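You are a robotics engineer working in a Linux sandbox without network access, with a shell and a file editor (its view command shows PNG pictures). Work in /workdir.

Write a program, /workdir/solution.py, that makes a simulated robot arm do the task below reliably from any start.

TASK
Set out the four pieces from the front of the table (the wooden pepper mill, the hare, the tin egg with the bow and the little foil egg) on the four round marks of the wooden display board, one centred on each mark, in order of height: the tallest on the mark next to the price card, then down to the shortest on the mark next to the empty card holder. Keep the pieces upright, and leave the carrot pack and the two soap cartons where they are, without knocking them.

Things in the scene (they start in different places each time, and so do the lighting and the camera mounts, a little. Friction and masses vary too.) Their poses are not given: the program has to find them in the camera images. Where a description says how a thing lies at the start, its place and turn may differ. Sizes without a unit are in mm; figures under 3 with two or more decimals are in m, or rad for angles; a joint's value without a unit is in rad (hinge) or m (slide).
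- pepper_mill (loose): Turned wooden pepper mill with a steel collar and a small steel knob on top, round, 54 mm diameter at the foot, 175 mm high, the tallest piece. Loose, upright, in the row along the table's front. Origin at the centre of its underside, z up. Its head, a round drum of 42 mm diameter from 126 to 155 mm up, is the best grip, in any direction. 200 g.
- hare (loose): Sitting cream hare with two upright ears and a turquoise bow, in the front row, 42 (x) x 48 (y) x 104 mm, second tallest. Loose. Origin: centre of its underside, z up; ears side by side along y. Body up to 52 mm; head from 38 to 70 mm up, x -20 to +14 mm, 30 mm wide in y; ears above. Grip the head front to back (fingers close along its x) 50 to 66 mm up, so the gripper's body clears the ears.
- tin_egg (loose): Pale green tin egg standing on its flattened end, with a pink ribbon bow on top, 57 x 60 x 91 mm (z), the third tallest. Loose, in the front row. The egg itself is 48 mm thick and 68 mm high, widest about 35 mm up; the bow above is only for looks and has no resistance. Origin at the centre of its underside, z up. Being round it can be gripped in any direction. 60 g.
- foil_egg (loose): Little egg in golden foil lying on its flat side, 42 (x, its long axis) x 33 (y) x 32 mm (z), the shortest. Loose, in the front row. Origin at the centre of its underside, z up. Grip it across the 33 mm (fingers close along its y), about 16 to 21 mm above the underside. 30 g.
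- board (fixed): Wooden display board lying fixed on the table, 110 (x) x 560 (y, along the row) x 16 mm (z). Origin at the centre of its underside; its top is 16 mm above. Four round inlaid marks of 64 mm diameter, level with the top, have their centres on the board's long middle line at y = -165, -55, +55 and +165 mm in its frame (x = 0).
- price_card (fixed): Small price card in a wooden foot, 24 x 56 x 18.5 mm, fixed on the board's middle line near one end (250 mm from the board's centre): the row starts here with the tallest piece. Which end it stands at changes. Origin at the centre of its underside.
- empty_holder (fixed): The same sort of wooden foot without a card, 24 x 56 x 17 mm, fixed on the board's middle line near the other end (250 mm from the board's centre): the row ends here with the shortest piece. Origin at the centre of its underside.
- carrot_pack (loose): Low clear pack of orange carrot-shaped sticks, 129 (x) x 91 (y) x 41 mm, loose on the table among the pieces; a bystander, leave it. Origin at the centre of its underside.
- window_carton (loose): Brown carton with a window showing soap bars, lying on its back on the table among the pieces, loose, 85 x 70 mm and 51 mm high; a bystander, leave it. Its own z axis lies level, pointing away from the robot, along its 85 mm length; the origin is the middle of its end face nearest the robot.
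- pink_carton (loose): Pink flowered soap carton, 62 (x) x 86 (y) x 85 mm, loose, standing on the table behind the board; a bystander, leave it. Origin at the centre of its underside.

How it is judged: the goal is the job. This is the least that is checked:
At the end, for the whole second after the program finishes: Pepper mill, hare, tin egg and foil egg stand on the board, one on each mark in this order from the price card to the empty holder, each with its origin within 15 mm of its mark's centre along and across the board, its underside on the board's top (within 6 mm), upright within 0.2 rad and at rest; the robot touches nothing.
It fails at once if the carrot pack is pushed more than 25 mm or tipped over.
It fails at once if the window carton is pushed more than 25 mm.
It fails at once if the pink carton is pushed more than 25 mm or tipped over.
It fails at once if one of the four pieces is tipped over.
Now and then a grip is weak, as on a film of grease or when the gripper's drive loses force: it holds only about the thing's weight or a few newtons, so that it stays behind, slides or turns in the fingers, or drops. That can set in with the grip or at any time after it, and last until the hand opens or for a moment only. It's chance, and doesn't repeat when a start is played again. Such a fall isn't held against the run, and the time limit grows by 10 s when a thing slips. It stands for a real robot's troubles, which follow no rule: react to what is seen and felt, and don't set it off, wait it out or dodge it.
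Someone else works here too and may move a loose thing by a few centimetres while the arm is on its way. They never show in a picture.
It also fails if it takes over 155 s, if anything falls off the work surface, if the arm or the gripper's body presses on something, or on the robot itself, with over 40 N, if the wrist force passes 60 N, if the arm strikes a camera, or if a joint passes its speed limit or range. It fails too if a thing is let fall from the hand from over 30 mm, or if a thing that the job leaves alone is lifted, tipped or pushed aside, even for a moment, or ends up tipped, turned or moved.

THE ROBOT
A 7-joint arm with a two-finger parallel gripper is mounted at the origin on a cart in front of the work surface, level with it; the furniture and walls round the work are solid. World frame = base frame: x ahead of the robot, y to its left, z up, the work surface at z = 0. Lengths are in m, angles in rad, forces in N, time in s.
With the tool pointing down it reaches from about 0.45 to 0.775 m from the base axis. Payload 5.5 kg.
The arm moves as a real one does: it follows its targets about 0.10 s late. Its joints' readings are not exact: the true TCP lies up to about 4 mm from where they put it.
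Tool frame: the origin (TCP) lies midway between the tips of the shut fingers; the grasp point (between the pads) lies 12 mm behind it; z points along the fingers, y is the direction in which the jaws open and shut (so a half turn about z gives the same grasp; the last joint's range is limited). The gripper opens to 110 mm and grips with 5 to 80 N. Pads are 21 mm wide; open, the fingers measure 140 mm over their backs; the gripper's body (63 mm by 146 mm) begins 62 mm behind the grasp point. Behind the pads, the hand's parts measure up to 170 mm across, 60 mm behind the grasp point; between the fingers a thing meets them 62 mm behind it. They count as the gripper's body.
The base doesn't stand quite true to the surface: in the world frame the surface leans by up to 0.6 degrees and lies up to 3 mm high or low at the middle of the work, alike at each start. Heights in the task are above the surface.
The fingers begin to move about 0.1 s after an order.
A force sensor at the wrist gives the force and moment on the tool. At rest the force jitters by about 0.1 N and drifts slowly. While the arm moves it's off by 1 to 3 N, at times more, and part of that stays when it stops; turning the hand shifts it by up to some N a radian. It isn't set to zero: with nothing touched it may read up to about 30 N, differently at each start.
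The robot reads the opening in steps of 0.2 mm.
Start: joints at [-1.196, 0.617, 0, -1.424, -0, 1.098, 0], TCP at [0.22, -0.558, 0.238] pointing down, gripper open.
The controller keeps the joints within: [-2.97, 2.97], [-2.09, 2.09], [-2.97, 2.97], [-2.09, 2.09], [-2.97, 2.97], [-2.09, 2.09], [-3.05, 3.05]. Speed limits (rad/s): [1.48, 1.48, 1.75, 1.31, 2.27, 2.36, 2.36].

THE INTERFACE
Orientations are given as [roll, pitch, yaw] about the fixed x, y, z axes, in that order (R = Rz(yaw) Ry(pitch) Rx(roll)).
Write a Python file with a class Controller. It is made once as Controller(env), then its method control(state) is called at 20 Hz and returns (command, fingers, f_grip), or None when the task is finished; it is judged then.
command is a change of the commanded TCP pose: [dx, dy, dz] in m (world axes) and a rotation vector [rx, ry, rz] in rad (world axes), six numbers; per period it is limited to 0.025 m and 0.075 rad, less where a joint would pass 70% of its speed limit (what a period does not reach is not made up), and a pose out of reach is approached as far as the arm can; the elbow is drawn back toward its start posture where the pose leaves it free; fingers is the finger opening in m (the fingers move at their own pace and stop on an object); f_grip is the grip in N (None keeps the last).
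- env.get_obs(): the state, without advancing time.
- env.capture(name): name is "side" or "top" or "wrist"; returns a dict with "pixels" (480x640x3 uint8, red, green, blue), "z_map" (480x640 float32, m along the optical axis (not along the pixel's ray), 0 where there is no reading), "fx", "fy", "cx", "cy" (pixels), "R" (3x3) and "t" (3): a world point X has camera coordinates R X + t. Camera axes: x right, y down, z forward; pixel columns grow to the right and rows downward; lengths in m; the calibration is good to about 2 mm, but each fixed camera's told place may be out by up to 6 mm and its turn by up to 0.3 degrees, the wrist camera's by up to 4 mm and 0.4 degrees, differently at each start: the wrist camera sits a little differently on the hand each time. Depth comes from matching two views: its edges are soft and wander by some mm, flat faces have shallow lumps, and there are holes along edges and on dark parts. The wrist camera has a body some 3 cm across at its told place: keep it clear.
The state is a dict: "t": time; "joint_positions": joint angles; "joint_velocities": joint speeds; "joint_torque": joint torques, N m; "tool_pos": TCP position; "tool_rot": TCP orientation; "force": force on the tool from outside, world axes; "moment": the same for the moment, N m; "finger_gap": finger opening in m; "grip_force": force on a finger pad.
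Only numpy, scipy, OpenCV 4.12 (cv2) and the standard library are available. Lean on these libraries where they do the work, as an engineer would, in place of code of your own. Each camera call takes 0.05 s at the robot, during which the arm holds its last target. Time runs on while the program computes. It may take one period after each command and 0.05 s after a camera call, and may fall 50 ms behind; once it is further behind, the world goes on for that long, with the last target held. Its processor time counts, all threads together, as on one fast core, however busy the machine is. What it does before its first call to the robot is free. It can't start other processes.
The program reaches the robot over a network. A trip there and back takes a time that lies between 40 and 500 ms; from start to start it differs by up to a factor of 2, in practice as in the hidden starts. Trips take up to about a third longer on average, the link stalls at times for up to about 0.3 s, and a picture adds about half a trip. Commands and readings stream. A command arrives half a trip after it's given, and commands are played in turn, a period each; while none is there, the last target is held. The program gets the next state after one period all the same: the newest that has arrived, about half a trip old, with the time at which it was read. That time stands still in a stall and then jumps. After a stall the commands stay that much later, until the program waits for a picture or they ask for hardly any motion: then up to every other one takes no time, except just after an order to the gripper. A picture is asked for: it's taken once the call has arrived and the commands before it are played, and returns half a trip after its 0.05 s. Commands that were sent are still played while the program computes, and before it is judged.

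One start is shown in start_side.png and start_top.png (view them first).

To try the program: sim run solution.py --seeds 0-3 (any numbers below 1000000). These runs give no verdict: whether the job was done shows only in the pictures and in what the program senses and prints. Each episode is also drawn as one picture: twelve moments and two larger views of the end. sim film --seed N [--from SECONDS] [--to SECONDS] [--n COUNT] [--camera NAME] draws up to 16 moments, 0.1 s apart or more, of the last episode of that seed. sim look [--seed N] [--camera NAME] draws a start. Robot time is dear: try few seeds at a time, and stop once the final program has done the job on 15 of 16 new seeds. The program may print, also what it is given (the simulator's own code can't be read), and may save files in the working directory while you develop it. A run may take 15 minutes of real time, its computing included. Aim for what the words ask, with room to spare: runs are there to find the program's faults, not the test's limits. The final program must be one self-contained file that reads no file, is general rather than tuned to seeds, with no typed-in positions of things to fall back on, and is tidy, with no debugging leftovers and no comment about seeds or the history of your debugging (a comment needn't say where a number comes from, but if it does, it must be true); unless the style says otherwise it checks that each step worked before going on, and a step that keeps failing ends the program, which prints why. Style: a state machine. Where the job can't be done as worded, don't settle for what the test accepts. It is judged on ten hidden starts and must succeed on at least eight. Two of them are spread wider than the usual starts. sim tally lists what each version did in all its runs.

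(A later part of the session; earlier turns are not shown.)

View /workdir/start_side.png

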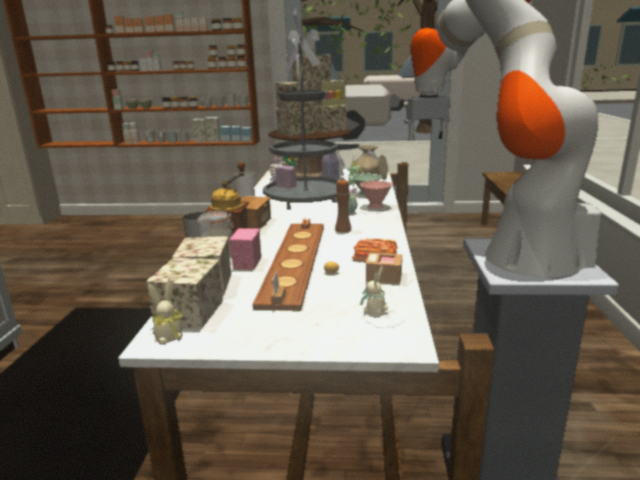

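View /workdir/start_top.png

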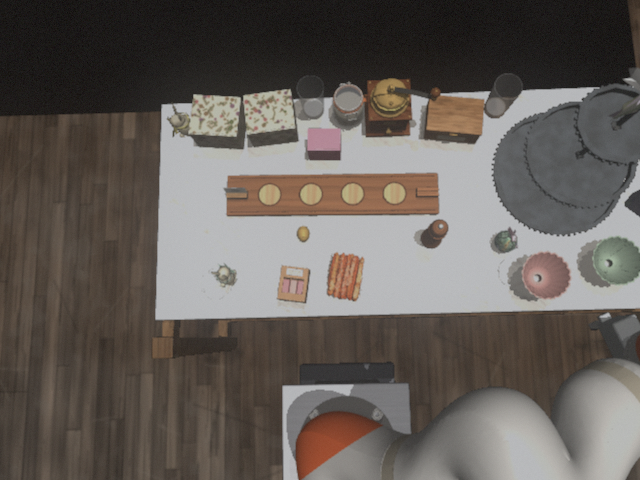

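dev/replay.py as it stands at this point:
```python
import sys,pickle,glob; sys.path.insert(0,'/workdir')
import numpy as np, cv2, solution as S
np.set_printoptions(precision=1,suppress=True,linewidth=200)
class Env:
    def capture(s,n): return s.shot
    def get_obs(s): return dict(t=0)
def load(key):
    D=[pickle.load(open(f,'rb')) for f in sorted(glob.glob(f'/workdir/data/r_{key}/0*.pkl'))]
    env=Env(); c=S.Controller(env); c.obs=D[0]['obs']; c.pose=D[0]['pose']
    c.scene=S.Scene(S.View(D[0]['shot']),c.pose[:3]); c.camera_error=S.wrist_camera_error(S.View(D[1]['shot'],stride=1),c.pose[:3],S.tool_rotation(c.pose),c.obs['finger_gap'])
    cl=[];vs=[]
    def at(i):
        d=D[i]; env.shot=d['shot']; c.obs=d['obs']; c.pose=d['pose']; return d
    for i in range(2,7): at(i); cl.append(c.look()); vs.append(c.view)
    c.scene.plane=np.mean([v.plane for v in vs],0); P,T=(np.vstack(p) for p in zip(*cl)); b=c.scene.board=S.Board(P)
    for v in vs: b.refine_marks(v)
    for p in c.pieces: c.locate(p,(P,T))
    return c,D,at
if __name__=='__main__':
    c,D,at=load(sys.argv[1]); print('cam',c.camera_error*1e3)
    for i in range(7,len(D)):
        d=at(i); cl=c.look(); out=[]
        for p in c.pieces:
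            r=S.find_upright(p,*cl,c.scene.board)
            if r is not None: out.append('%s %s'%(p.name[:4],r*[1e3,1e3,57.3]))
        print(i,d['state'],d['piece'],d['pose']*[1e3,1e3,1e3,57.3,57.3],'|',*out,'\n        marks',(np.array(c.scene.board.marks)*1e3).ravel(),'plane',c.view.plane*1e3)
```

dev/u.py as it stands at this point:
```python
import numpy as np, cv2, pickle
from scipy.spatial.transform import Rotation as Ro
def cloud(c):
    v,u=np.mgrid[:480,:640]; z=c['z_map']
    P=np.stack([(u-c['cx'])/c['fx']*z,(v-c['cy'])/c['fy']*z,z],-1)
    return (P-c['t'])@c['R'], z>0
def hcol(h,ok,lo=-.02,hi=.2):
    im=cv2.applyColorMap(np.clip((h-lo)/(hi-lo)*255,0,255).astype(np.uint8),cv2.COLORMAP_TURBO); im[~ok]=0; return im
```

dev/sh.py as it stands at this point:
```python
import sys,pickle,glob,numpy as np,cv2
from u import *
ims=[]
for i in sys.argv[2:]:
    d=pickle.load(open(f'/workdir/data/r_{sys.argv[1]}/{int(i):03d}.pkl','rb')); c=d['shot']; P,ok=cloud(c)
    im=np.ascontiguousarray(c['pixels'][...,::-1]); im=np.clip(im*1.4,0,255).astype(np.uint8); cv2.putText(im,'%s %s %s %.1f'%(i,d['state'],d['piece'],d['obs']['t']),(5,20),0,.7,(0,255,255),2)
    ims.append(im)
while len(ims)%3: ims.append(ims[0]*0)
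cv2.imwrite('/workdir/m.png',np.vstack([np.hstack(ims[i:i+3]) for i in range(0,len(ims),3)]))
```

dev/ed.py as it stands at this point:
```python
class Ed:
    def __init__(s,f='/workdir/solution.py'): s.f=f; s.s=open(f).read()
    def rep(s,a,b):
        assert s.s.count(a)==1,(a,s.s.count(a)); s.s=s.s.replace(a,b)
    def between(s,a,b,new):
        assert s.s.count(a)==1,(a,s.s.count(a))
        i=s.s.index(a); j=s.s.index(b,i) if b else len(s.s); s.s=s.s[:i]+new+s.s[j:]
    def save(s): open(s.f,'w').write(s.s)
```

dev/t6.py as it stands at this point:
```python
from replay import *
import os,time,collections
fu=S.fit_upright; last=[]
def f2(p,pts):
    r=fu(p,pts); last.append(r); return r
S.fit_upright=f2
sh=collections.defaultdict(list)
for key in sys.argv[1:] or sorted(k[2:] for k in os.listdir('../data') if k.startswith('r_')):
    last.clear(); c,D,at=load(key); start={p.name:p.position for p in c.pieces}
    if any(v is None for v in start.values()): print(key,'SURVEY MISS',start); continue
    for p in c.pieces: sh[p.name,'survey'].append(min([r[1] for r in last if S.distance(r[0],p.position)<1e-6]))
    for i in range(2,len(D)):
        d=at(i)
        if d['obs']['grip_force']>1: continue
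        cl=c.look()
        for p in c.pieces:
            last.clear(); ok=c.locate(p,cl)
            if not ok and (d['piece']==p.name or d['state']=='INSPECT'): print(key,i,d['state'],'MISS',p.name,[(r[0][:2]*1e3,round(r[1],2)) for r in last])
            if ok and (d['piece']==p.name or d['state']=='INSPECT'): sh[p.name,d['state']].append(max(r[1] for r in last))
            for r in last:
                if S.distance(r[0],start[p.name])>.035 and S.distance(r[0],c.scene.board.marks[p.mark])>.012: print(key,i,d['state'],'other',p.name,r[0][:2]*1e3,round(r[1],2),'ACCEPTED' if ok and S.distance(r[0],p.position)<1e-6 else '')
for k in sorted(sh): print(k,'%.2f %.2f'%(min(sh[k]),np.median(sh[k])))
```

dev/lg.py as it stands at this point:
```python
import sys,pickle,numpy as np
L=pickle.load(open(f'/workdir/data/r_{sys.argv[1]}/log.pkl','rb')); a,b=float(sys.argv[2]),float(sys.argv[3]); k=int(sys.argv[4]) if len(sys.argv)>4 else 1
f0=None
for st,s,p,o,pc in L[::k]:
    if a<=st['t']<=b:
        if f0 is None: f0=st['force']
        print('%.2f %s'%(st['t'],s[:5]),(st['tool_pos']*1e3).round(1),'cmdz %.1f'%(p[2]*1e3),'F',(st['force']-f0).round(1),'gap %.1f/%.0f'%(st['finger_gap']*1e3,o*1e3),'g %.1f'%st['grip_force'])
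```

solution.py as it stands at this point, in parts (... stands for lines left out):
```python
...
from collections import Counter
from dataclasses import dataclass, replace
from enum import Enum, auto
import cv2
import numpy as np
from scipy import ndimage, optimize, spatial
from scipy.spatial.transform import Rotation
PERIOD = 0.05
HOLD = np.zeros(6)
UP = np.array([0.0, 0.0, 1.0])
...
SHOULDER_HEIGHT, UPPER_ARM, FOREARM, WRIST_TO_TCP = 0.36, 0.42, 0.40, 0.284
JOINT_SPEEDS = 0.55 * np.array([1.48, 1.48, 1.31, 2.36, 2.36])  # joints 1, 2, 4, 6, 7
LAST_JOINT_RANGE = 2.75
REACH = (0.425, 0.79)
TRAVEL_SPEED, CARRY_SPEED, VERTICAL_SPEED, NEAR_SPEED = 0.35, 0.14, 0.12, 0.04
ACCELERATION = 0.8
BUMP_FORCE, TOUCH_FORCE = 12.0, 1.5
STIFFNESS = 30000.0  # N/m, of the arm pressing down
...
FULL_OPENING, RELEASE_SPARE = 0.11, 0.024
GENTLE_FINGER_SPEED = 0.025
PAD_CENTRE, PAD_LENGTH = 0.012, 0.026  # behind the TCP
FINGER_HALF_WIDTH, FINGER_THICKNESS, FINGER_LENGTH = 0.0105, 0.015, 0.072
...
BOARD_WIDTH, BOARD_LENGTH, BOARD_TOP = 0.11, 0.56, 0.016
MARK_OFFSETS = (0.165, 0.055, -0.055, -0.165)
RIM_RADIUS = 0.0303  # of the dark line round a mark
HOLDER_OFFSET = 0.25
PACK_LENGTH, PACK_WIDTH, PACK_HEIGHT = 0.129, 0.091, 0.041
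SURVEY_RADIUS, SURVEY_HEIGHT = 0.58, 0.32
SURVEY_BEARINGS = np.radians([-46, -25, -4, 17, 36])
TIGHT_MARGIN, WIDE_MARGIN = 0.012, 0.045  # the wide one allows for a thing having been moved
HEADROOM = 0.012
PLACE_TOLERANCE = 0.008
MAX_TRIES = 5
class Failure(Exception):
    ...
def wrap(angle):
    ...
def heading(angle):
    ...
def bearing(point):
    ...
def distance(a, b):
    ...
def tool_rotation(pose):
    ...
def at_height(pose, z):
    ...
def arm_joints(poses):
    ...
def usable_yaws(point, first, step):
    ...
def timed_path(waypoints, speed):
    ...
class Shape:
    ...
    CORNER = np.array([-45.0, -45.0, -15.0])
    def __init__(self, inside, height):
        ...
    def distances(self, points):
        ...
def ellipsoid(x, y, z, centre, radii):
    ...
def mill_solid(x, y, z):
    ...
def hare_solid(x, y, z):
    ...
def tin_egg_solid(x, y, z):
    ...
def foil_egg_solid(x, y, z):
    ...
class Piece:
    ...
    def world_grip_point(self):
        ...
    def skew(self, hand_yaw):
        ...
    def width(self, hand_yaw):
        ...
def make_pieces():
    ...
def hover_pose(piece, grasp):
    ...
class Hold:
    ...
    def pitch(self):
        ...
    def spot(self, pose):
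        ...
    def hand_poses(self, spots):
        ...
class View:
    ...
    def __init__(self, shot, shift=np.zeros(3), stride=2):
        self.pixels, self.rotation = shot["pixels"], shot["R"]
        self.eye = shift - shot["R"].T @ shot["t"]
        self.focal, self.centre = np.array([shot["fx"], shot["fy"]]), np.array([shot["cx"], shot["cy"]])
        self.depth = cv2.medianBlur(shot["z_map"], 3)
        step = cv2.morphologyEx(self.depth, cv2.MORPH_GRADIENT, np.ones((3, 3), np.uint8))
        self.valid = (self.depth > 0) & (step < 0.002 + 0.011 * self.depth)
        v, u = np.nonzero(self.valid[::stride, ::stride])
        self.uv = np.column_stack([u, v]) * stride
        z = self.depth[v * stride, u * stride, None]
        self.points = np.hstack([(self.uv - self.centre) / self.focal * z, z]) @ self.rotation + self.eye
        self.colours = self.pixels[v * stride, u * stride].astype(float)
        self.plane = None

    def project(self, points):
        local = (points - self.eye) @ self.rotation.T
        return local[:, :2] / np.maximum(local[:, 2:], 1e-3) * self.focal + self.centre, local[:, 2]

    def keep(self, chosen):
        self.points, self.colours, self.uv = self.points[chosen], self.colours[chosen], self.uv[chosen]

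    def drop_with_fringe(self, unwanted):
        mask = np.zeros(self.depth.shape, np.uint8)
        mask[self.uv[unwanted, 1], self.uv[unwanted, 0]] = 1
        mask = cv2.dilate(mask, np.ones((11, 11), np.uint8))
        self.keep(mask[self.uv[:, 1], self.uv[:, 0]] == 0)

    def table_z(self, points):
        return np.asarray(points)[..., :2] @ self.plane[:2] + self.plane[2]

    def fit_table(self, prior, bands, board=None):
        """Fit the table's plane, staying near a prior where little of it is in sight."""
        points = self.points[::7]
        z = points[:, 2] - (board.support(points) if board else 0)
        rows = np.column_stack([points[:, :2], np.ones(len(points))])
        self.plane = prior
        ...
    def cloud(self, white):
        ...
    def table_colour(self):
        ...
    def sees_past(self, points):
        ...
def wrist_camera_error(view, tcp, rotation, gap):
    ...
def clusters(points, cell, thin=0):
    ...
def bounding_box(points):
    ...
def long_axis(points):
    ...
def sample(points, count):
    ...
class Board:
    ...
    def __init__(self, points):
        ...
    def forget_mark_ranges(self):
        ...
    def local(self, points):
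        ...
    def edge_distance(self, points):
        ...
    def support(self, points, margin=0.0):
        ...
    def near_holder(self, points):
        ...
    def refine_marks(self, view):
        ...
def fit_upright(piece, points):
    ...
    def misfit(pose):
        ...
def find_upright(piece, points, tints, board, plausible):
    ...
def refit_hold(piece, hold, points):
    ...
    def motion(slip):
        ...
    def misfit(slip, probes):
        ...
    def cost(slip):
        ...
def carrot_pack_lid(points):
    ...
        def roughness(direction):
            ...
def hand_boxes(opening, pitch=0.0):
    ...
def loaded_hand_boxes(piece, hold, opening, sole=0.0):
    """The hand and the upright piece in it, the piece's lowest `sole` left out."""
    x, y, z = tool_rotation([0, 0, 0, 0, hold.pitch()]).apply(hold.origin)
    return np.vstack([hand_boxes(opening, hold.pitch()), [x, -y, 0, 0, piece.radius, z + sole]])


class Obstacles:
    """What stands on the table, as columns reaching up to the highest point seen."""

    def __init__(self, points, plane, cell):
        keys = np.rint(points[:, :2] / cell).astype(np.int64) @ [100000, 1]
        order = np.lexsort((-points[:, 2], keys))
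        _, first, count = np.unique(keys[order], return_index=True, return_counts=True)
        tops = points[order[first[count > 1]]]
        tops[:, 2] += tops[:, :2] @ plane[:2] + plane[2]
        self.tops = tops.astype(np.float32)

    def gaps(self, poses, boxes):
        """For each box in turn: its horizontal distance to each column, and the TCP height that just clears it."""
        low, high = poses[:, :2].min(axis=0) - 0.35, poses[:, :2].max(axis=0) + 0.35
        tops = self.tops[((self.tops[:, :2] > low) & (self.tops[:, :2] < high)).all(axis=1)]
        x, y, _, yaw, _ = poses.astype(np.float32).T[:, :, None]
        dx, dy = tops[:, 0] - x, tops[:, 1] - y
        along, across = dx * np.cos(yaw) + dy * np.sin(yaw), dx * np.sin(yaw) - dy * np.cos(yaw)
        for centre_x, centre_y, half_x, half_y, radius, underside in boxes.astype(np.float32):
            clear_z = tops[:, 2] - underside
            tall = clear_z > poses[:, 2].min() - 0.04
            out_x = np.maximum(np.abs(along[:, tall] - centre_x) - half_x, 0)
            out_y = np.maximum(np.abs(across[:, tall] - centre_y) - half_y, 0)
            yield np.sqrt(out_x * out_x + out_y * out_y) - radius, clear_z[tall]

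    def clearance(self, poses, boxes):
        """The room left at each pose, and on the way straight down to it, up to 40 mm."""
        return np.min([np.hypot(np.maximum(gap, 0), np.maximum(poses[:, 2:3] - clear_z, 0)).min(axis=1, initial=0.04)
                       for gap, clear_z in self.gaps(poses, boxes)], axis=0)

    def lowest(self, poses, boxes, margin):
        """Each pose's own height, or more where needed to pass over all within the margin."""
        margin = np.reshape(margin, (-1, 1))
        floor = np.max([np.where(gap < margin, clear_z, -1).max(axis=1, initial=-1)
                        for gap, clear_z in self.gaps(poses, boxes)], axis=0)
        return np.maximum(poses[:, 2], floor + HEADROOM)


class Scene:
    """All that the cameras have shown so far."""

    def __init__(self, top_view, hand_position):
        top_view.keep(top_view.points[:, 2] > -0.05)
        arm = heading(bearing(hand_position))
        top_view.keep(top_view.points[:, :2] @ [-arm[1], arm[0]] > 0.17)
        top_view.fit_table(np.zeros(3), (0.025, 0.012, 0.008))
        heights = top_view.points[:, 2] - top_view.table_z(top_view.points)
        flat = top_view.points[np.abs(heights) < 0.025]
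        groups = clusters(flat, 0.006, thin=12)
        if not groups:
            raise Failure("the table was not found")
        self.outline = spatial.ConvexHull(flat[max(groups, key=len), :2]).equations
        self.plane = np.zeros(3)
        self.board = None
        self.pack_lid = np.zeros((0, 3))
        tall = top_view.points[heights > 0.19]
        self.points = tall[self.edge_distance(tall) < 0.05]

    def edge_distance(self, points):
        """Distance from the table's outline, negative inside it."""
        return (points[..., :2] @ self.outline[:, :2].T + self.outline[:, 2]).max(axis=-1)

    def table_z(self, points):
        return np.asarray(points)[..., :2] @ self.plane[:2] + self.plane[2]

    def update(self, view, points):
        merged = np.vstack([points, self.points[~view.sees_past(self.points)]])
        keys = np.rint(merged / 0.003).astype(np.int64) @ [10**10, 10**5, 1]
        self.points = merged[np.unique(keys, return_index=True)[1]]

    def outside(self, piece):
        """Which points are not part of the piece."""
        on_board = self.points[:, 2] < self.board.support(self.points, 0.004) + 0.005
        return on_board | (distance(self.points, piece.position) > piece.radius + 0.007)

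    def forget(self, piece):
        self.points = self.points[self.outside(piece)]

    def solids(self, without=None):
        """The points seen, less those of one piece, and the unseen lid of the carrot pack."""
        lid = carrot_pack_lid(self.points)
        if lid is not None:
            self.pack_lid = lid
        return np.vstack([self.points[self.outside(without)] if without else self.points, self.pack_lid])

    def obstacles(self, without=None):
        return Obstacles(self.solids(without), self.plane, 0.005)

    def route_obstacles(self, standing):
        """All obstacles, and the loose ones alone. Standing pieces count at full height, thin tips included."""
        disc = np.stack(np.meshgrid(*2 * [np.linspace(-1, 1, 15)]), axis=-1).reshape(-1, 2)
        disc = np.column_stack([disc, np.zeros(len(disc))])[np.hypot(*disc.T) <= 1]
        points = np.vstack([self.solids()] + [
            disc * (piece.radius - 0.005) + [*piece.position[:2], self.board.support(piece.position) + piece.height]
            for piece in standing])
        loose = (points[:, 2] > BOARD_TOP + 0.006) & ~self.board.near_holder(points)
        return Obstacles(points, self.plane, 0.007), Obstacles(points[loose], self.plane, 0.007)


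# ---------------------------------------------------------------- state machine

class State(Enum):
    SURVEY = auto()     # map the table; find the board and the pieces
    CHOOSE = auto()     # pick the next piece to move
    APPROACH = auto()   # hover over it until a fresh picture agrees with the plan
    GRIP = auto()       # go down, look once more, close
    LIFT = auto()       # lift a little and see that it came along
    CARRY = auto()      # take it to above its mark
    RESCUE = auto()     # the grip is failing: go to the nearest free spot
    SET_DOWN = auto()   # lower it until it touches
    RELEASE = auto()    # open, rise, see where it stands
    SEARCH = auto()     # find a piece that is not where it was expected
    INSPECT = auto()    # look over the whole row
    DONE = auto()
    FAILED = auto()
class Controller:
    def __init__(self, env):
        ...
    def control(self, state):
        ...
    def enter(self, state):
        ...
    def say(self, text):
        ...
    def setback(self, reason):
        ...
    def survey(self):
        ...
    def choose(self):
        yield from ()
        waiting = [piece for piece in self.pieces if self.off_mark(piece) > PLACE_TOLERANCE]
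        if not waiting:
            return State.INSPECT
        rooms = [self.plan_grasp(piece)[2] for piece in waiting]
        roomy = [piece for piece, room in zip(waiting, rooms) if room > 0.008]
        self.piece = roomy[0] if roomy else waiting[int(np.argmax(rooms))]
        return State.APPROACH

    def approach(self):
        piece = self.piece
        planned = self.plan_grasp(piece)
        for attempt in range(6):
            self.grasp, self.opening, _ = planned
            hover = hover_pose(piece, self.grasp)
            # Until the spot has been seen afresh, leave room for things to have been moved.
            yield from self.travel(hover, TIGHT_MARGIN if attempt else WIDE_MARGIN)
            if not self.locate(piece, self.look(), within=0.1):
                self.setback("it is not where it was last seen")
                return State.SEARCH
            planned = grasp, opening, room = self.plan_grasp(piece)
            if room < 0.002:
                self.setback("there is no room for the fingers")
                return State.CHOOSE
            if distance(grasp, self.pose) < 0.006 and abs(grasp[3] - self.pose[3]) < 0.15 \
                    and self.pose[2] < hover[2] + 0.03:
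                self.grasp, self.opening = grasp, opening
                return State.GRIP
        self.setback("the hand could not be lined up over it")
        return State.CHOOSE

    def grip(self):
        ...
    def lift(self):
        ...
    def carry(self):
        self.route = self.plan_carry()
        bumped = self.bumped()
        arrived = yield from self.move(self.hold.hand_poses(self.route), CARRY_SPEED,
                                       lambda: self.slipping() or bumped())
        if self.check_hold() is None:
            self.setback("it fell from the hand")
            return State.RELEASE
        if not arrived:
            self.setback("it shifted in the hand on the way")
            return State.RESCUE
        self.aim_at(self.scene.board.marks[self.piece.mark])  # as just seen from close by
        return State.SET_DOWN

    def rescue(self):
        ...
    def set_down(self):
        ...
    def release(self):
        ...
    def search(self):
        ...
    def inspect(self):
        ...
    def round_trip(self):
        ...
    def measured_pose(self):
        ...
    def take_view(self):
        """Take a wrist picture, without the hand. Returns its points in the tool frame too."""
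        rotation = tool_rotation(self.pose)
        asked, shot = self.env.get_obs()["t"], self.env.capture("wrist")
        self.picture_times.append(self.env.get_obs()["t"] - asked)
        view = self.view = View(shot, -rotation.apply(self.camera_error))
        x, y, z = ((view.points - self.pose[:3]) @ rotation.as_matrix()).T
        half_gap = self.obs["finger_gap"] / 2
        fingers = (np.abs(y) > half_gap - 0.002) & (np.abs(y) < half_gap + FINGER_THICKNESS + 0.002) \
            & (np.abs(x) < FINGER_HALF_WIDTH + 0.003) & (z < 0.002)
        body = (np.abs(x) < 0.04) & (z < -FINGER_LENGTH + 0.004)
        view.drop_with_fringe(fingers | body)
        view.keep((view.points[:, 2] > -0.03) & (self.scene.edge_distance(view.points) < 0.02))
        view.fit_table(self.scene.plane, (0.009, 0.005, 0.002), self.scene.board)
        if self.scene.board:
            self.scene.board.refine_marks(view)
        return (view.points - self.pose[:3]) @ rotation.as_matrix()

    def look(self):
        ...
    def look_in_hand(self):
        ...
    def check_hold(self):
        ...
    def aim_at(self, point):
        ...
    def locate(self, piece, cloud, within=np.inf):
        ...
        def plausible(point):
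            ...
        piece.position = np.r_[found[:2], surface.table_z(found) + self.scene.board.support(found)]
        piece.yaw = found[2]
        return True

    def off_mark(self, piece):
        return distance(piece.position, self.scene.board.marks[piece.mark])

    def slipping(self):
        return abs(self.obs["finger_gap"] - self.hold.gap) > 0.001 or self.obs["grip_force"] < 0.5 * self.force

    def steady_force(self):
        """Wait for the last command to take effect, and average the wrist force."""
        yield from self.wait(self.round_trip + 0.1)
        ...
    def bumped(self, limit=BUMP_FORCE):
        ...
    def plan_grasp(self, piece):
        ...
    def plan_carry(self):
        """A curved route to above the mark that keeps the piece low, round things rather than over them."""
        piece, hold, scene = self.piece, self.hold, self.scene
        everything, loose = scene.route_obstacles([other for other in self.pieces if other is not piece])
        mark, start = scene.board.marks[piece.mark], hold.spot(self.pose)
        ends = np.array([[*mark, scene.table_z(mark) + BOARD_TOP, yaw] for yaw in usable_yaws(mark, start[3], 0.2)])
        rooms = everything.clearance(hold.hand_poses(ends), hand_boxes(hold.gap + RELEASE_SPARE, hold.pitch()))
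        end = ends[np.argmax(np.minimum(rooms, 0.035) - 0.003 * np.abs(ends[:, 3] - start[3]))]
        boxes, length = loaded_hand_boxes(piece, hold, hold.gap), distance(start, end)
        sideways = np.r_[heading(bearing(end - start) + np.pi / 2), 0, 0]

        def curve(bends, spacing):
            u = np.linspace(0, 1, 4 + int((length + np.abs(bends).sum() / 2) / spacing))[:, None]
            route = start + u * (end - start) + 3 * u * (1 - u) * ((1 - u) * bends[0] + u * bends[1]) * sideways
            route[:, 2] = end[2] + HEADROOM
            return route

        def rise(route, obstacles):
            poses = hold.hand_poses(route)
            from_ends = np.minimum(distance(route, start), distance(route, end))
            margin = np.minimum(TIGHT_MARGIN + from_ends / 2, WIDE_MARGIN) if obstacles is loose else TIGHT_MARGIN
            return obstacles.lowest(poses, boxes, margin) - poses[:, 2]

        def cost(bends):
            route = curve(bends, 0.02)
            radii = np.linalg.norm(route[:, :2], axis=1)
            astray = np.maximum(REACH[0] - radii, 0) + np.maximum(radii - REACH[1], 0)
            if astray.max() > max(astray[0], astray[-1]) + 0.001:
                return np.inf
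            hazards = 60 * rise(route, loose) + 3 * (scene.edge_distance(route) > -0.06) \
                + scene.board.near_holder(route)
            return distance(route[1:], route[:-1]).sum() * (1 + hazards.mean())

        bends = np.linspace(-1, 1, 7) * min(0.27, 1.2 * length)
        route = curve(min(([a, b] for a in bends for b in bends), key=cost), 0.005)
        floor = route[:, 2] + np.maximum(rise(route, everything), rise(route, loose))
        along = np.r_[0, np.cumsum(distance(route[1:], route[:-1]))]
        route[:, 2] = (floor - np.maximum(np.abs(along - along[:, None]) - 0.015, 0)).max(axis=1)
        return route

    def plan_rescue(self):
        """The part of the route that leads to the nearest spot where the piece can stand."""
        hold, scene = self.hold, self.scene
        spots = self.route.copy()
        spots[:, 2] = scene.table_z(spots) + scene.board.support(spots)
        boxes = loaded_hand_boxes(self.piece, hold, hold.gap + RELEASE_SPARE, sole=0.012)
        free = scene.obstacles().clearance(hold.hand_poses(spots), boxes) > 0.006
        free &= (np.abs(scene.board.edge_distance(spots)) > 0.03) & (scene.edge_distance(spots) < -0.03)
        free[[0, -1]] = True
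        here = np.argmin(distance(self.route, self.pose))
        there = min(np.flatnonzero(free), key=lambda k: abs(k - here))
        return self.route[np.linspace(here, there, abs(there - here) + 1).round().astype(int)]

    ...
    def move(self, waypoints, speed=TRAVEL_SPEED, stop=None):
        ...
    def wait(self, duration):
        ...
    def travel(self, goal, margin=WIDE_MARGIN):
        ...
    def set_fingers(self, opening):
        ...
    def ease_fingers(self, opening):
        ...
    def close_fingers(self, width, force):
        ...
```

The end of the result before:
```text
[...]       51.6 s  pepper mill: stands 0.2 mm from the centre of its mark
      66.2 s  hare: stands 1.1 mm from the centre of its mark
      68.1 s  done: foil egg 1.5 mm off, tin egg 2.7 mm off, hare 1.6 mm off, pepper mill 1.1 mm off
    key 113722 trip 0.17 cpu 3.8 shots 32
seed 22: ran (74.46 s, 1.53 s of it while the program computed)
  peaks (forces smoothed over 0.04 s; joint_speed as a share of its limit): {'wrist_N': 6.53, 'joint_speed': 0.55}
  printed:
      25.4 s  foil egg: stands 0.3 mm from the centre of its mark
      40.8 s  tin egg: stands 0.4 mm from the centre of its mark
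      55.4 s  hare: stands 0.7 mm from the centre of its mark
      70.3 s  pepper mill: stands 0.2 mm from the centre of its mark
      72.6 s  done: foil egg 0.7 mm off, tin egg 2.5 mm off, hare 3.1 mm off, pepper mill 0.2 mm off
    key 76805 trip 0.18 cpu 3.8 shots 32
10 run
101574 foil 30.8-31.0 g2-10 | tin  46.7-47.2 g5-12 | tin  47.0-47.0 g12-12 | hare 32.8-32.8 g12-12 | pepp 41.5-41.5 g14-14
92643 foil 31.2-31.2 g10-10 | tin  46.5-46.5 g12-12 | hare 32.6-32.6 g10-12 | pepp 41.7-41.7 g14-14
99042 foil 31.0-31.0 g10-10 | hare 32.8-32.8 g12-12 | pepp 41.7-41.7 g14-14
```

```bash
cd /workdir/dev; cat > t7.py <<'E'
from replay import *
from u import hcol
key=sys.argv[1]; c,D,at=load(key); ims=[]
def draw(t):
    P=c.scene.obstacles().tops; im=np.zeros((400,900,3),np.uint8); px=lambda p:(int((.5-p[1])/.001),int((.7-p[0])/.001))
    o=np.argsort(P[:,2]); col=hcol(P[None,o,2],np.ones((1,len(P)),bool),-.02,.18)[0]
    for p,cc in zip(P[o],col): cv2.circle(im,px(p),2,cc.tolist(),-1)
    for p in c.pieces:
        g,op,room=c.plan_grasp(p); cv2.putText(im,'%.0f/%.0f'%(room*1e3,op*1e3),px(g),0,.6,(255,255,255),2)
        for b in S.hand_boxes(op)[[0,2,4,5]]:
            ex=S.heading(g[3]); ey=np.array([ex[1],-ex[0]])
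            cv2.polylines(im,[np.array([px(g[:2]+ex*(b[0]+i*b[2])+ey*(b[1]+j*b[3])) for i,j in((1,1),(1,-1),(-1,-1),(-1,1))])],True,(255,255,255))
    cv2.putText(im,t,(5,20),0,.6,(0,255,255),2); ims.append(im)
draw('survey'); show=[int(a) for a in sys.argv[2:]]
for i in range(7,len(D)):
    d=at(i); p=[p for p in c.pieces if p.name==d['piece']][0]; print(i,d['state'],d['piece'],'%.1f'%d['obs']['t'],c.pose*[1e3,1e3,1e3,57.3,57.3])
    if d['state']=='LIFT': c.scene.forget(p)
    if d['obs']['grip_force']>1: continue
    c.locate(p,c.look())
    if i in show: draw(str(i))
while len(ims)%2: ims.append(ims[0]*0)
cv2.imwrite('../m2.png',np.vstack([np.hstack(ims[i:i+2]) for i in range(0,len(ims),2)]))
E
python3 t7.py 99042 7 8 9 10 37; python3 sh.py 99042 4 7 8 9 37 38
```

View /workdir/m.png

View /workdir/m2.png

```text
7 APPROACH foil egg 12.5 [ 413.7 -233.1   72.1  110.     0. ]
8 APPROACH foil egg 13.5 [ 413.4 -232.2   71.8   92.9    0. ]
9 APPROACH foil egg 17.1 [ 413.8 -232.2   71.8   22.5    0. ]
10 APPROACH tin egg 20.0 [ 500.4 -327.6  242.1   -7.5    0. ]
11 APPROACH tin egg 20.6 [ 501.6 -328.8  242.1   -7.5    0. ]
12 APPROACH foil egg 25.3 [ 414.9 -233.1   71.8   90.4    0. ]
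13 GRIP foil egg 26.6 [ 413.7 -232.2    8.7   98.2    0. ]
14 GRIP foil egg 27.9 [ 413.7 -232.2    8.7   98.2    0. ]
15 LIFT foil egg 28.8 [ 413.7 -232.2   20.7   98.2    0. ]
16 CARRY foil egg 32.7 [ 593.7 -108.3  322.1   98.2   -0. ]
17 RELEASE foil egg 45.1 [ 593.7 -108.3   72.8   98.2    0. ]
18 APPROACH hare 50.6 [400.4 146.8 118.1  43.9   0. ]
19 APPROACH hare 51.5 [399.  146.1 118.2  55.2   0. ]
20 GRIP hare 52.7 [399.2 145.9  44.2  56.1   0. ]
21 GRIP hare 54.1 [399.2 145.9  44.2  56.1   0. ]
22 LIFT hare 55.0 [399.2 145.9  56.2  56.1   0. ]
23 CARRY hare 58.2 [625.9 108.4 238.5  56.1   0. ]
24 RELEASE hare 67.9 [625.9 108.4 142.9  56.1   0. ]
25 APPROACH pepper mill 72.1 [495.9 225.1 187.8  56.1   0. ]
26 APPROACH pepper mill 73.1 [526.6 242.2 187.8  56.1   0. ]
27 APPROACH pepper mill 75.5 [526.8 242.2 187.8 166.1   0. ]
28 GRIP pepper mill 76.7 [526.  242.8 124.7 166.1   0. ]
29 GRIP pepper mill 78.1 [526.  242.8 124.7 166.1   0. ]
30 LIFT pepper mill 79.0 [526.  242.8 136.7 166.1   0. ]
31 CARRY pepper mill 83.1 [635.5 219.5 520.5 166.1   0. ]
32 RELEASE pepper mill 96.8 [635.5 219.5 212.9 166.1   0. ]
33 APPROACH tin egg 101.5 [ 501.6 -328.9  325.1  166.1    0. ]
34 APPROACH tin egg 102.3 [ 498.  -326.8  317.2  166.1    0. ]
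35 APPROACH tin egg 102.8 [ 498.5 -326.4  317.2  166.1    0. ]
36 APPROACH tin egg 104.3 [ 498.2 -327.   392.1  166.1    0. ]
37 APPROACH tin egg 106.0 [ 498.9 -326.6  466.7  166.1    0. ]
38 APPROACH tin egg 108.1 [ 497.9 -327.1  108.   166.1    0. ]
39 APPROACH tin egg 111.2 [ 498.8 -327.   111.2  196.1    0. ]
40 APPROACH tin egg 114.4 [ 498.8 -327.   115.8  226.1    0. ]
```

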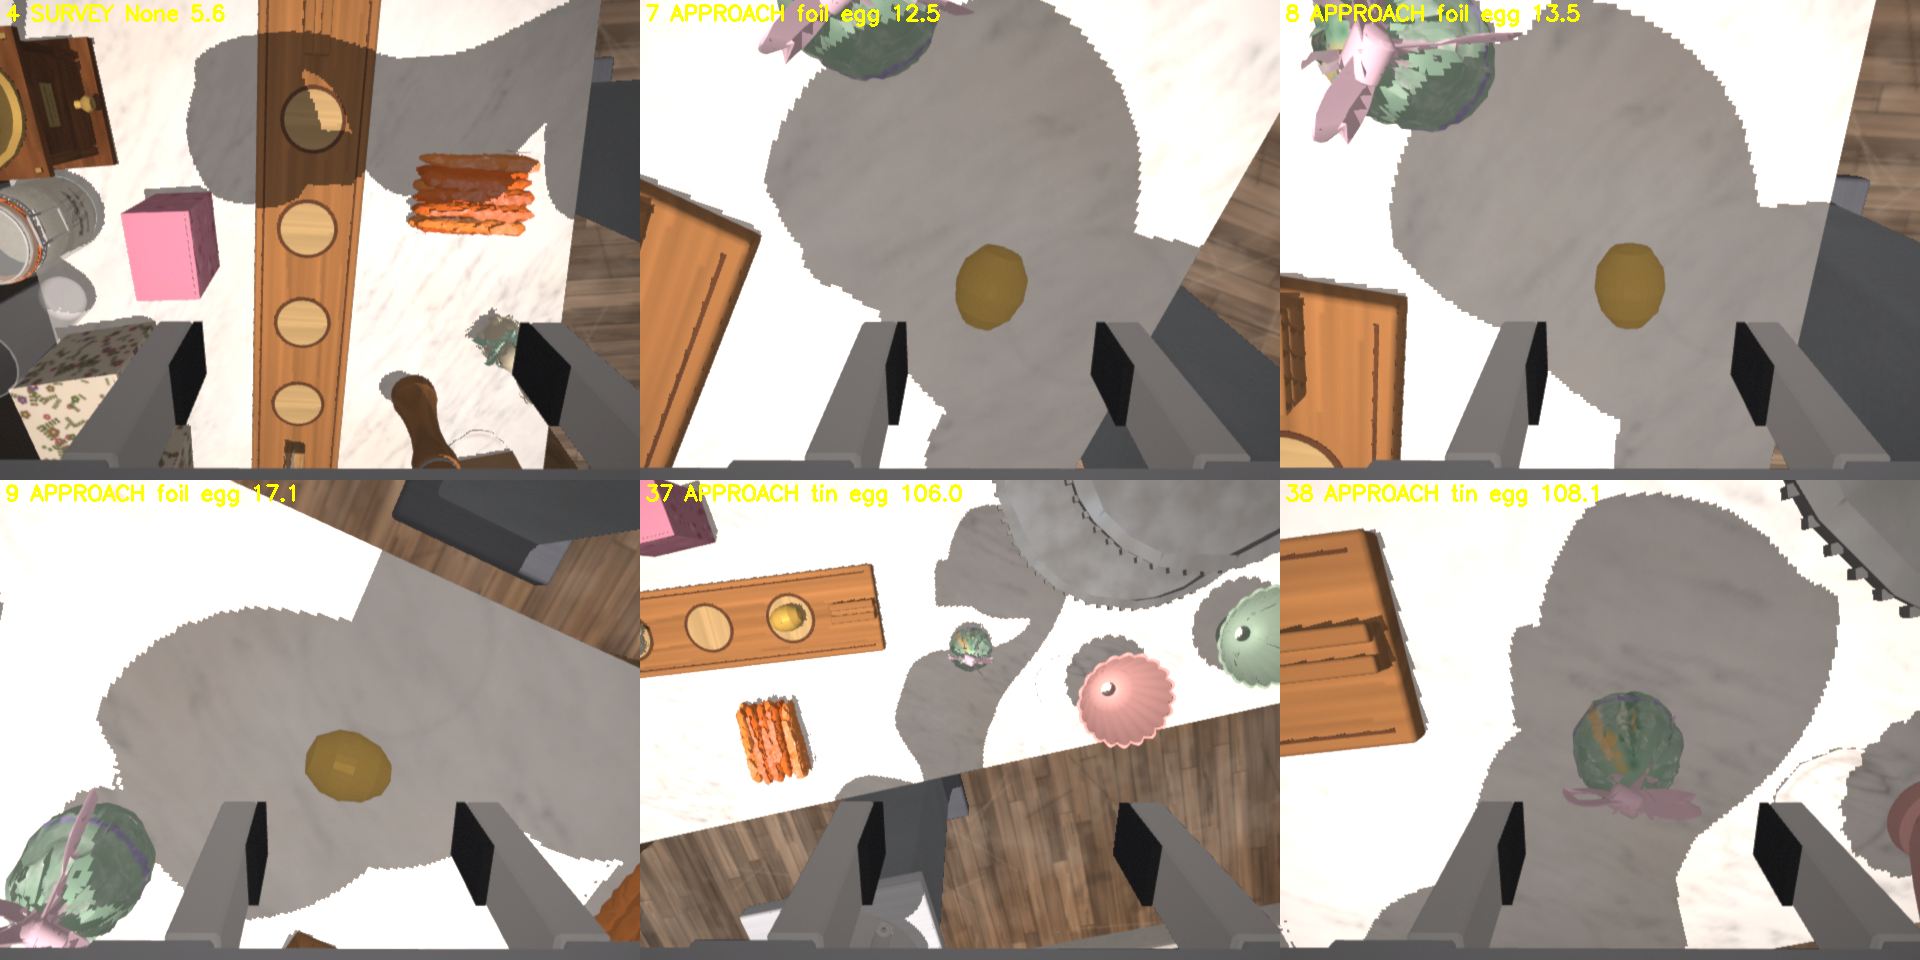

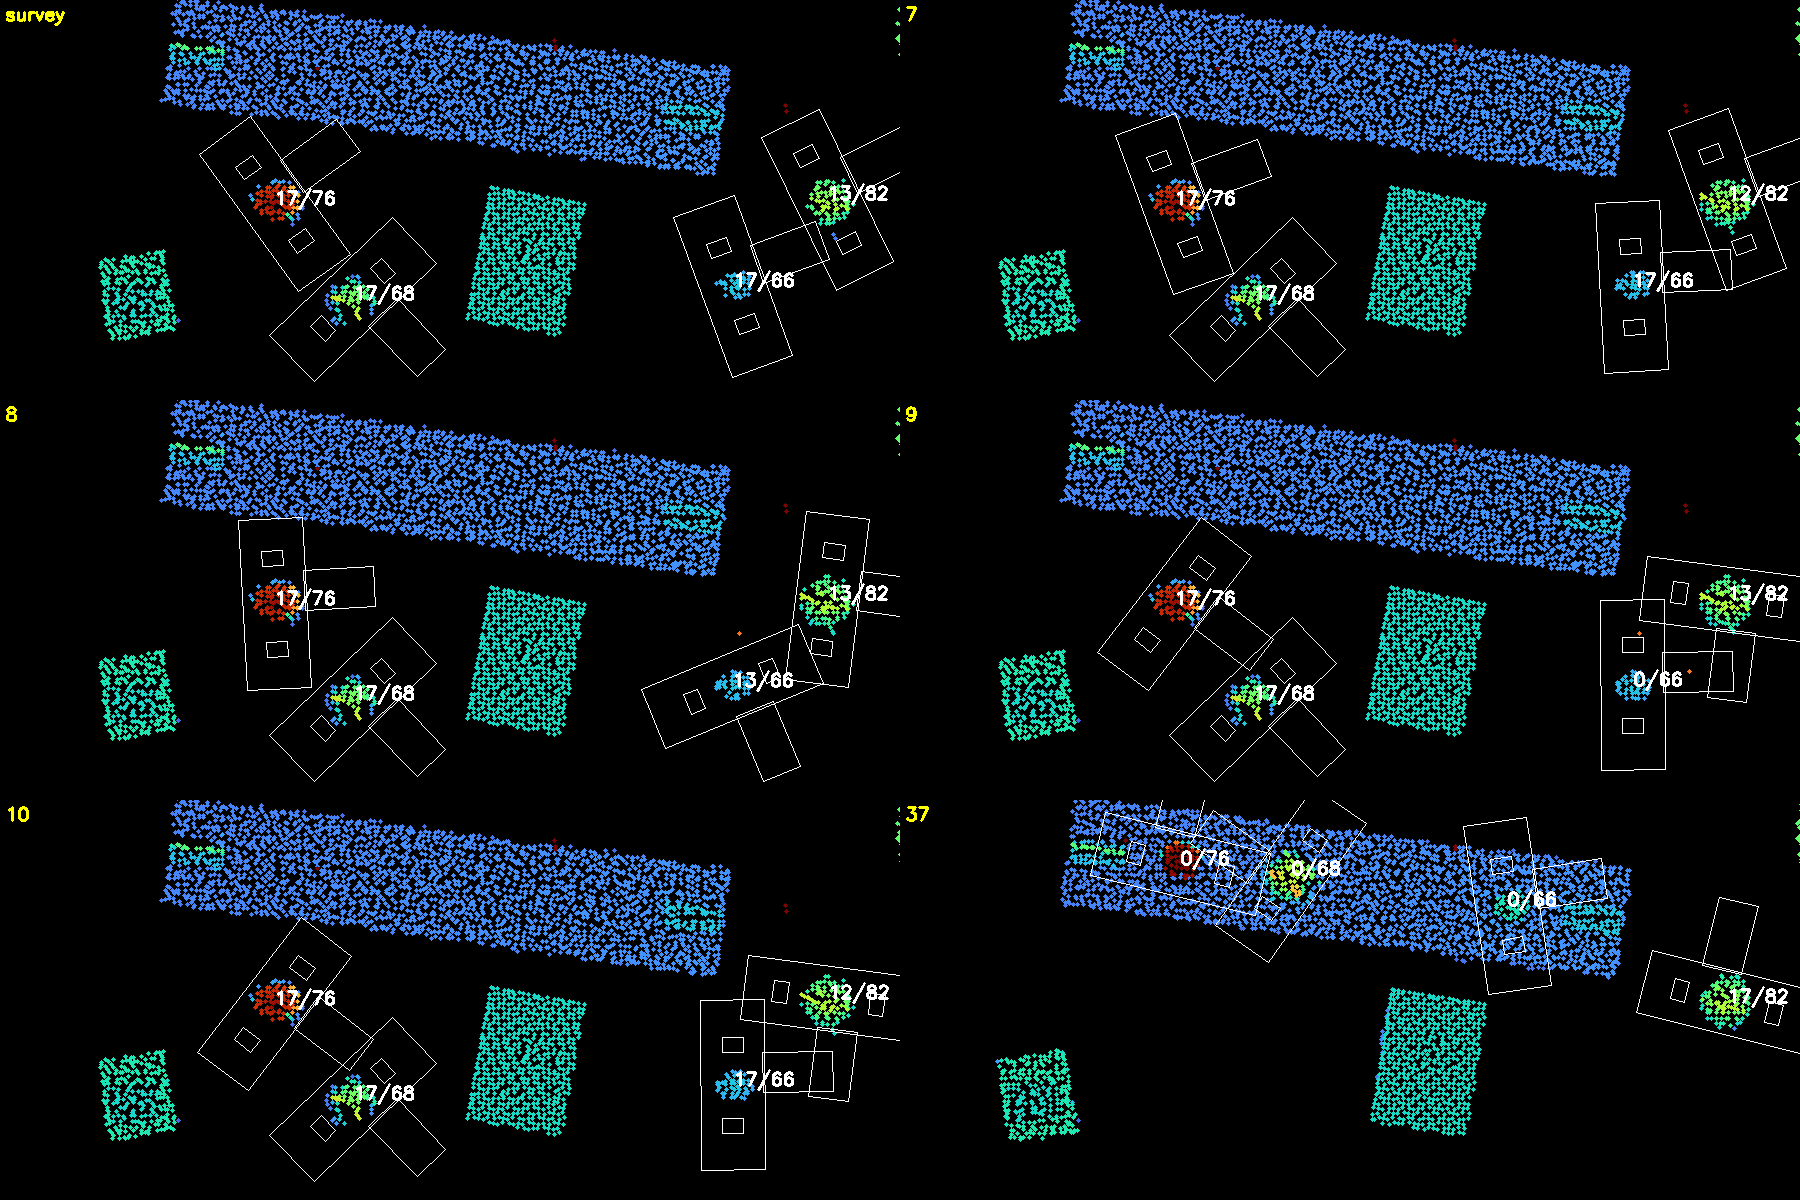

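```bash
cd /workdir/dev; cat > t8.py <<'E'
from replay import *
import os
for key in sys.argv[1:] or sorted(k[2:] for k in os.listdir('../data') if k.startswith('r_')):
    c,D,at=load(key); n=0; ex=None
    for i in range(2,len(D)):
        d=at(i)
        if d['state'] not in('SURVEY','APPROACH','RELEASE','INSPECT','SEARCH'): continue
        L=c.take_view(); m=(L[:,2]<.008)&(abs(L[:,0])<.045)&(abs(L[:,1])<.085)
        if m.any(): n+=1; ex=(i,d['state'],m.sum(),L[m].min(0)*1e3,L[m].max(0)*1e3,c.view.uv[m].min(0),c.view.uv[m].max(0),'gap %.0f'%(1e3*d['obs']['finger_gap'])); 
        if m.any() and n<3: print('   ',*ex)
    print(key,n,c.camera_error*1e3)
E
python3 t8.py
```

```text
    7 APPROACH 1 [ -8.9  57.4 -60.5] [ -8.9  57.4 -60.5] [110 458] [110 458] gap 66
    13 RELEASE 1 [ -8.9  51.7 -61. ] [ -8.9  51.7 -61. ] [136 460] [136 460] gap 56
101574 4 [ 1.4 -0.9 -2.7]
113722 0 [-1.6 -1.7 -1.2]
    7 APPROACH 3 [ -9.8  53.4 -61.3] [ -9.2  55.9 -61.2] [126 452] [138 454] gap 66
114657 1 [ 1.4 -2.5 -1.1]
138828 0 [ 2.6 -2.8  0.4]
197819 0 [-0.8 -1.8 -2.1]
208315 0 [-1.2 -1.5  2.2]
232988 0 [-2.9 -1.  -2.9]
26730 0 [ 1.2  1.1 -0.7]
    13 RELEASE 92 [ 19.8 -85.  -28.5] [ 31.4 -83.5   2.7] [576 402] [638 446] gap 56
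3462 1 [ 0.8 -0.4 -1.1]
41032 0 [-1.5  1.9 -3.3]
41067 0 [-3.1 -2.7  1.3]
    8 APPROACH 45 [41.6 21.8  5.6] [45.  31.4  7.9] [280 422] [304 432] gap 66
    13 RELEASE 1 [ -7.5  45.3 -59.3] [ -7.5  45.3 -59.3] [184 450] [184 450] gap 56
44090 3 [ 0.  -3.8 -1.6]
49657 0 [-0.8 -0.5 -1.7]
    17 RELEASE 106 [-45.  -84.9 -14.3] [-38.4 -74.7  -9.1] [600 230] [638 250] gap 56
59375 1 [2.4 0.7 2. ]
    12 RELEASE 163 [37.3 78.8 -8.5] [44.9 85.   7.9] [126 418] [160 448] gap 56
6881 1 [ 2.7 -2.3  0.3]
71984 0 [-1.4 -1.5 -2.2]
74948 0 [ 0.7  0.1 -0.3]
76805 0 [ 1.4 -2.3  1.4]
83806 0 [-0.6 -1.8 -1.9]
92643 0 [-0.1 -3.3 -1.1]
93231 0 [-0.5 -3.  -3.1]
    3 SURVEY 10 [-12.5  72.4 -64.8] [ -7.   80.4 -58.7] [ 16 460] [ 46 464] gap 110
    4 SURVEY 3 [-10.3  72.9 -62.1] [ -8.5  81.6 -60.3] [  4 462] [ 40 462] gap 110
99042 22 [ 1.9 -2.5 -3. ]
```

```bash
cd /workdir/dev; python3 - <<'E'
from ed import Ed
e=Ed(); rep=e.rep
rep("        self.pixels, self.rotation = shot[\"pixels\"], shot[\"R\"]\n","        self.pixels, self.rotation, self.stride = shot[\"pixels\"], shot[\"R\"], stride\n")
rep("        self.valid = (self.depth","        valid = (self.depth"); rep("np.nonzero(self.valid[","np.nonzero(valid[")
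e.between("    def drop_with_fringe","    def table_z(self, points):\n        return np.asarray(points)[..., :2] @ self.plane[:2] + self.plane[2]\n\n    def fit_table",'''    def drop_with_fringe(self, unwanted):
        """Leave out some points, those beside them in the picture, and stray specks."""
        u, v = (self.uv // self.stride).T
        dropped, kept = np.zeros((2, *self.depth[::self.stride, ::self.stride].shape), np.uint8)
        dropped[v, u], kept[v, u] = unwanted, 1
        kept[cv2.dilate(dropped, np.ones((7, 7), np.uint8)) > 0] = 0
        _, labels, stats, _ = cv2.connectedComponentsWithStats(kept)
        self.keep((labels[v, u] > 0) & (stats[labels[v, u], cv2.CC_STAT_AREA] >= 15))

''')
rep("""        body = (np.abs(x) < 0.04) & (z < -FINGER_LENGTH + 0.004)
        view.drop_with_fringe(fingers | body)
""","""        finger_roots = (np.abs(y) > half_gap) & (np.abs(x) < 0.025) & (z < -0.05)
        body = (np.abs(x) < 0.04) & (z < -FINGER_LENGTH + 0.004)
        view.drop_with_fringe(fingers | finger_roots | body)
""")
rep("""                self.setback("there is no room for the fingers")
                return State.CHOOSE""","""                self.setback("there is no room for the fingers")
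                return State.SEARCH""")
rep("SEARCH = auto()     # find a piece that is not where it was expected","SEARCH = auto()     # look for a piece afresh, from higher up")
rep("""        rooms = [self.plan_grasp(piece)[2] for piece in waiting]
""","""        waiting = [piece for piece in waiting if self.mark_is_free(piece)]
        if not waiting:
            raise Failure("the pieces stand on each other's marks")
        rooms = [self.plan_grasp(piece)[2] for piece in waiting]
""")
rep("    def slipping(self):","""    def mark_is_free(self, piece):
        mark = self.scene.board.marks[piece.mark]
        return all(distance(other.position, mark) > piece.radius + other.radius + 0.015
                   for other in self.pieces if other is not piece)

    def slipping(self):""")
rep("""        self.route = self.plan_carry()
""","""        self.route = self.plan_carry()
        if self.route is None:
            self.setback("there is no room at its mark")
            return State.SET_DOWN
""")
rep("""        end = ends[np.argmax(np.minimum(rooms, 0.035) - 0.003 * np.abs(ends[:, 3] - start[3]))]
""","""        if rooms.max() < 0.004:
            return None
        end = ends[np.argmax(np.minimum(rooms, 0.035) - 0.003 * np.abs(ends[:, 3] - start[3]) - (rooms < 0.004))]
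""")
rep("""self.along""" if False else """(floor - np.maximum(np.abs(along - along[:, None]) - 0.015, 0)).max(axis=1)
        return route
""","""(floor - np.maximum(np.abs(along - along[:, None]) - 0.015, 0)).max(axis=1)
        return np.vstack([[*start[:2], route[0, 2], start[3]], route[1:], end + [0, 0, HEADROOM, 0]])
""".replace("[*start[:2], route[0, 2], start[3]], route[1:]","route"))
rep("""        \"\"\"A curved route to above the mark that keeps the piece low, round things rather than over them.\"\"\"
""","""        \"\"\"A curved route to just above the mark, or None if the hand has no room there.

        It keeps the piece low, going round things rather than over them, so that a fall does little harm.
        \"\"\"
""")
rep("""        return self.route[np.linspace(here, there, abs(there - here) + 1).round().astype(int)]
""","""        path = self.route[np.linspace(here, there, abs(there - here) + 1).round().astype(int)]
        return np.vstack([path, spots[there] + [0, 0, HEADROOM, 0]])
""")
e.save()
E
python3 t8.py | grep -v ' 0 \[' ; OMP_NUM_THREADS=1 python3 t6.py | grep -v 3462; OMP_NUM_THREADS=1 sed 's/^cv2.imwrite.*//' t4.py > t5.py; python3 t5.py | cut -c1-260; for k in 41032 74948 197819 101574; do python3 - $k <<'E'
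import sys,pickle
L=pickle.load(open(f'/workdir/data/r_{sys.argv[1]}/log.pkl','rb'))
print(sys.argv[1],[(round(st['t'],1),s[:4],round(st['grip_force'],1)) for st,s,p,o,pc in L if .3<st['grip_force']<7][::3])
E
done
```

```text
    13 RELEASE 92 [ 19.8 -85.  -28.5] [ 31.4 -83.5   2.7] [576 402] [638 446] gap 56
3462 1 [ 0.8 -0.4 -1.1]
    8 APPROACH 45 [41.6 21.8  5.6] [45.  31.4  7.9] [280 422] [304 432] gap 66
    14 APPROACH 274 [-45.   66.5 -47.4] [-40.1  85.   -5.6] [  2 220] [154 280] gap 82
44090 2 [ 0.  -3.8 -1.6]
    17 RELEASE 106 [-45.  -84.9 -14.3] [-38.4 -74.7  -9.1] [600 230] [638 250] gap 56
59375 1 [2.4 0.7 2. ]
    12 RELEASE 163 [37.3 78.8 -8.5] [44.9 85.   7.9] [126 418] [160 448] gap 56
6881 1 [ 2.7 -2.3  0.3]
101574 SURVEY MISS {'foil egg': array([ 0.5, -0.2,  0. ]), 'tin egg': array([ 0.4,  0.4, -0. ]), 'hare': None, 'pepper mill': array([0.4, 0.2, 0. ])}
114657 31 INSPECT MISS hare []
138828 SURVEY MISS {'foil egg': array([ 0.4,  0.4, -0. ]), 'tin egg': array([ 0.5, -0.1,  0. ]), 'hare': None, 'pepper mill': array([0.5, 0.2, 0. ])}
232988 SURVEY MISS {'foil egg': array([ 0.4, -0.2,  0. ]), 'tin egg': array([ 0.4,  0.2, -0. ]), 'hare': None, 'pepper mill': array([ 0.4,  0.3, -0. ])}
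26730 36 INSPECT MISS hare []
41032 [(14.0, 'GRIP', 5.6), (14.2, 'RELE', 0.8), (14.5, 'RELE', 0.7), (47.1, 'GRIP', 5.3)]
74948 [(14.6, 'GRIP', 1.2), (30.1, 'GRIP', 4.5), (30.2, 'GRIP', 3.7), (30.6, 'RELE', 3.7), (30.8, 'RELE', 3.7), (58.8, 'RELE', 0.6)]
197819 [(49.3, 'GRIP', 6.7), (49.6, 'RELE', 4.4), (50.0, 'RELE', 4.4), (50.2, 'RELE', 5.4), (67.2, 'RELE', 0.5)]
101574 [(14.3, 'GRIP', 3.8), (30.9, 'GRIP', 2.1), (31.7, 'LIFT', 4.9), (34.1, 'RELE', 0.9), (55.3, 'GRIP', 2.1)]
Traceback (most recent call last):
  File "/workdir/dev/t8.py", line 4, in <module>
    c,D,at=load(key); n=0; ex=None
           ~~~~^^^^^
  File "/workdir/dev/replay.py", line 15, in load
    c.scene.plane=np.mean([v.plane for v in vs],0); P,T=(np.vstack(p) for p in zip(*cl)); b=c.scene.board=S.Board(P)
                                                                                                          ~~~~~~~^^^
  File "/workdir/solution.py", line 381, in __init__
    raise Failure("could not tell which end of the board has the price card")
solution.Failure: could not tell which end of the board has the price card
Traceback (most recent call last):
  File "/workdir/dev/t6.py", line 9, in <module>
    last.clear(); c,D,at=load(key); start={p.name:p.position for p in c.pieces}
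                         ~~~~^^^^^
  File "/workdir/dev/replay.py", line 15, in load
    c.scene.plane=np.mean([v.plane for v in vs],0); P,T=(np.vstack(p) for p in zip(*cl)); b=c.scene.board=S.Board(P)
                                                                                                          ~~~~~~~^^^
  File "/workdir/solution.py", line 381, in __init__
    raise Failure("could not tell which end of the board has the price card")
solution.Failure: could not tell which end of the board has the price card
Traceback (most recent call last):
  File "/workdir/dev/t5.py", line 22, in <module>
    if d['state']=='LIFT': t=time.process_time(); r=c.plan_carry(); out.append('%s h%.0f t%.2f'%(p.name[:1],r[:,2].max()*1e3,time.process_time()-t))
                                                    ~~~~~~~~~~~~^^
  File "/workdir/solution.py", line 1058, in plan_carry
    everything, loose = scene.route_obstacles([other for other in self.pieces if other is not piece])
                        ~~~~~~~~~~~~~~~~~~~~~^^^^^^^^^^^^^^^^^^^^^^^^^^^^^^^^^^^^^^^^^^^^^^^^^^^^^^^^
  File "/workdir/solution.py", line 658, in route_obstacles
    disc * (piece.radius - 0.005) + [*piece.position[:2], self.board.support(piece.position) + piece.height]
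                                      ~~~~~~~~~~~~~~^^^^
TypeError: 'NoneType' object is not subscriptable
```

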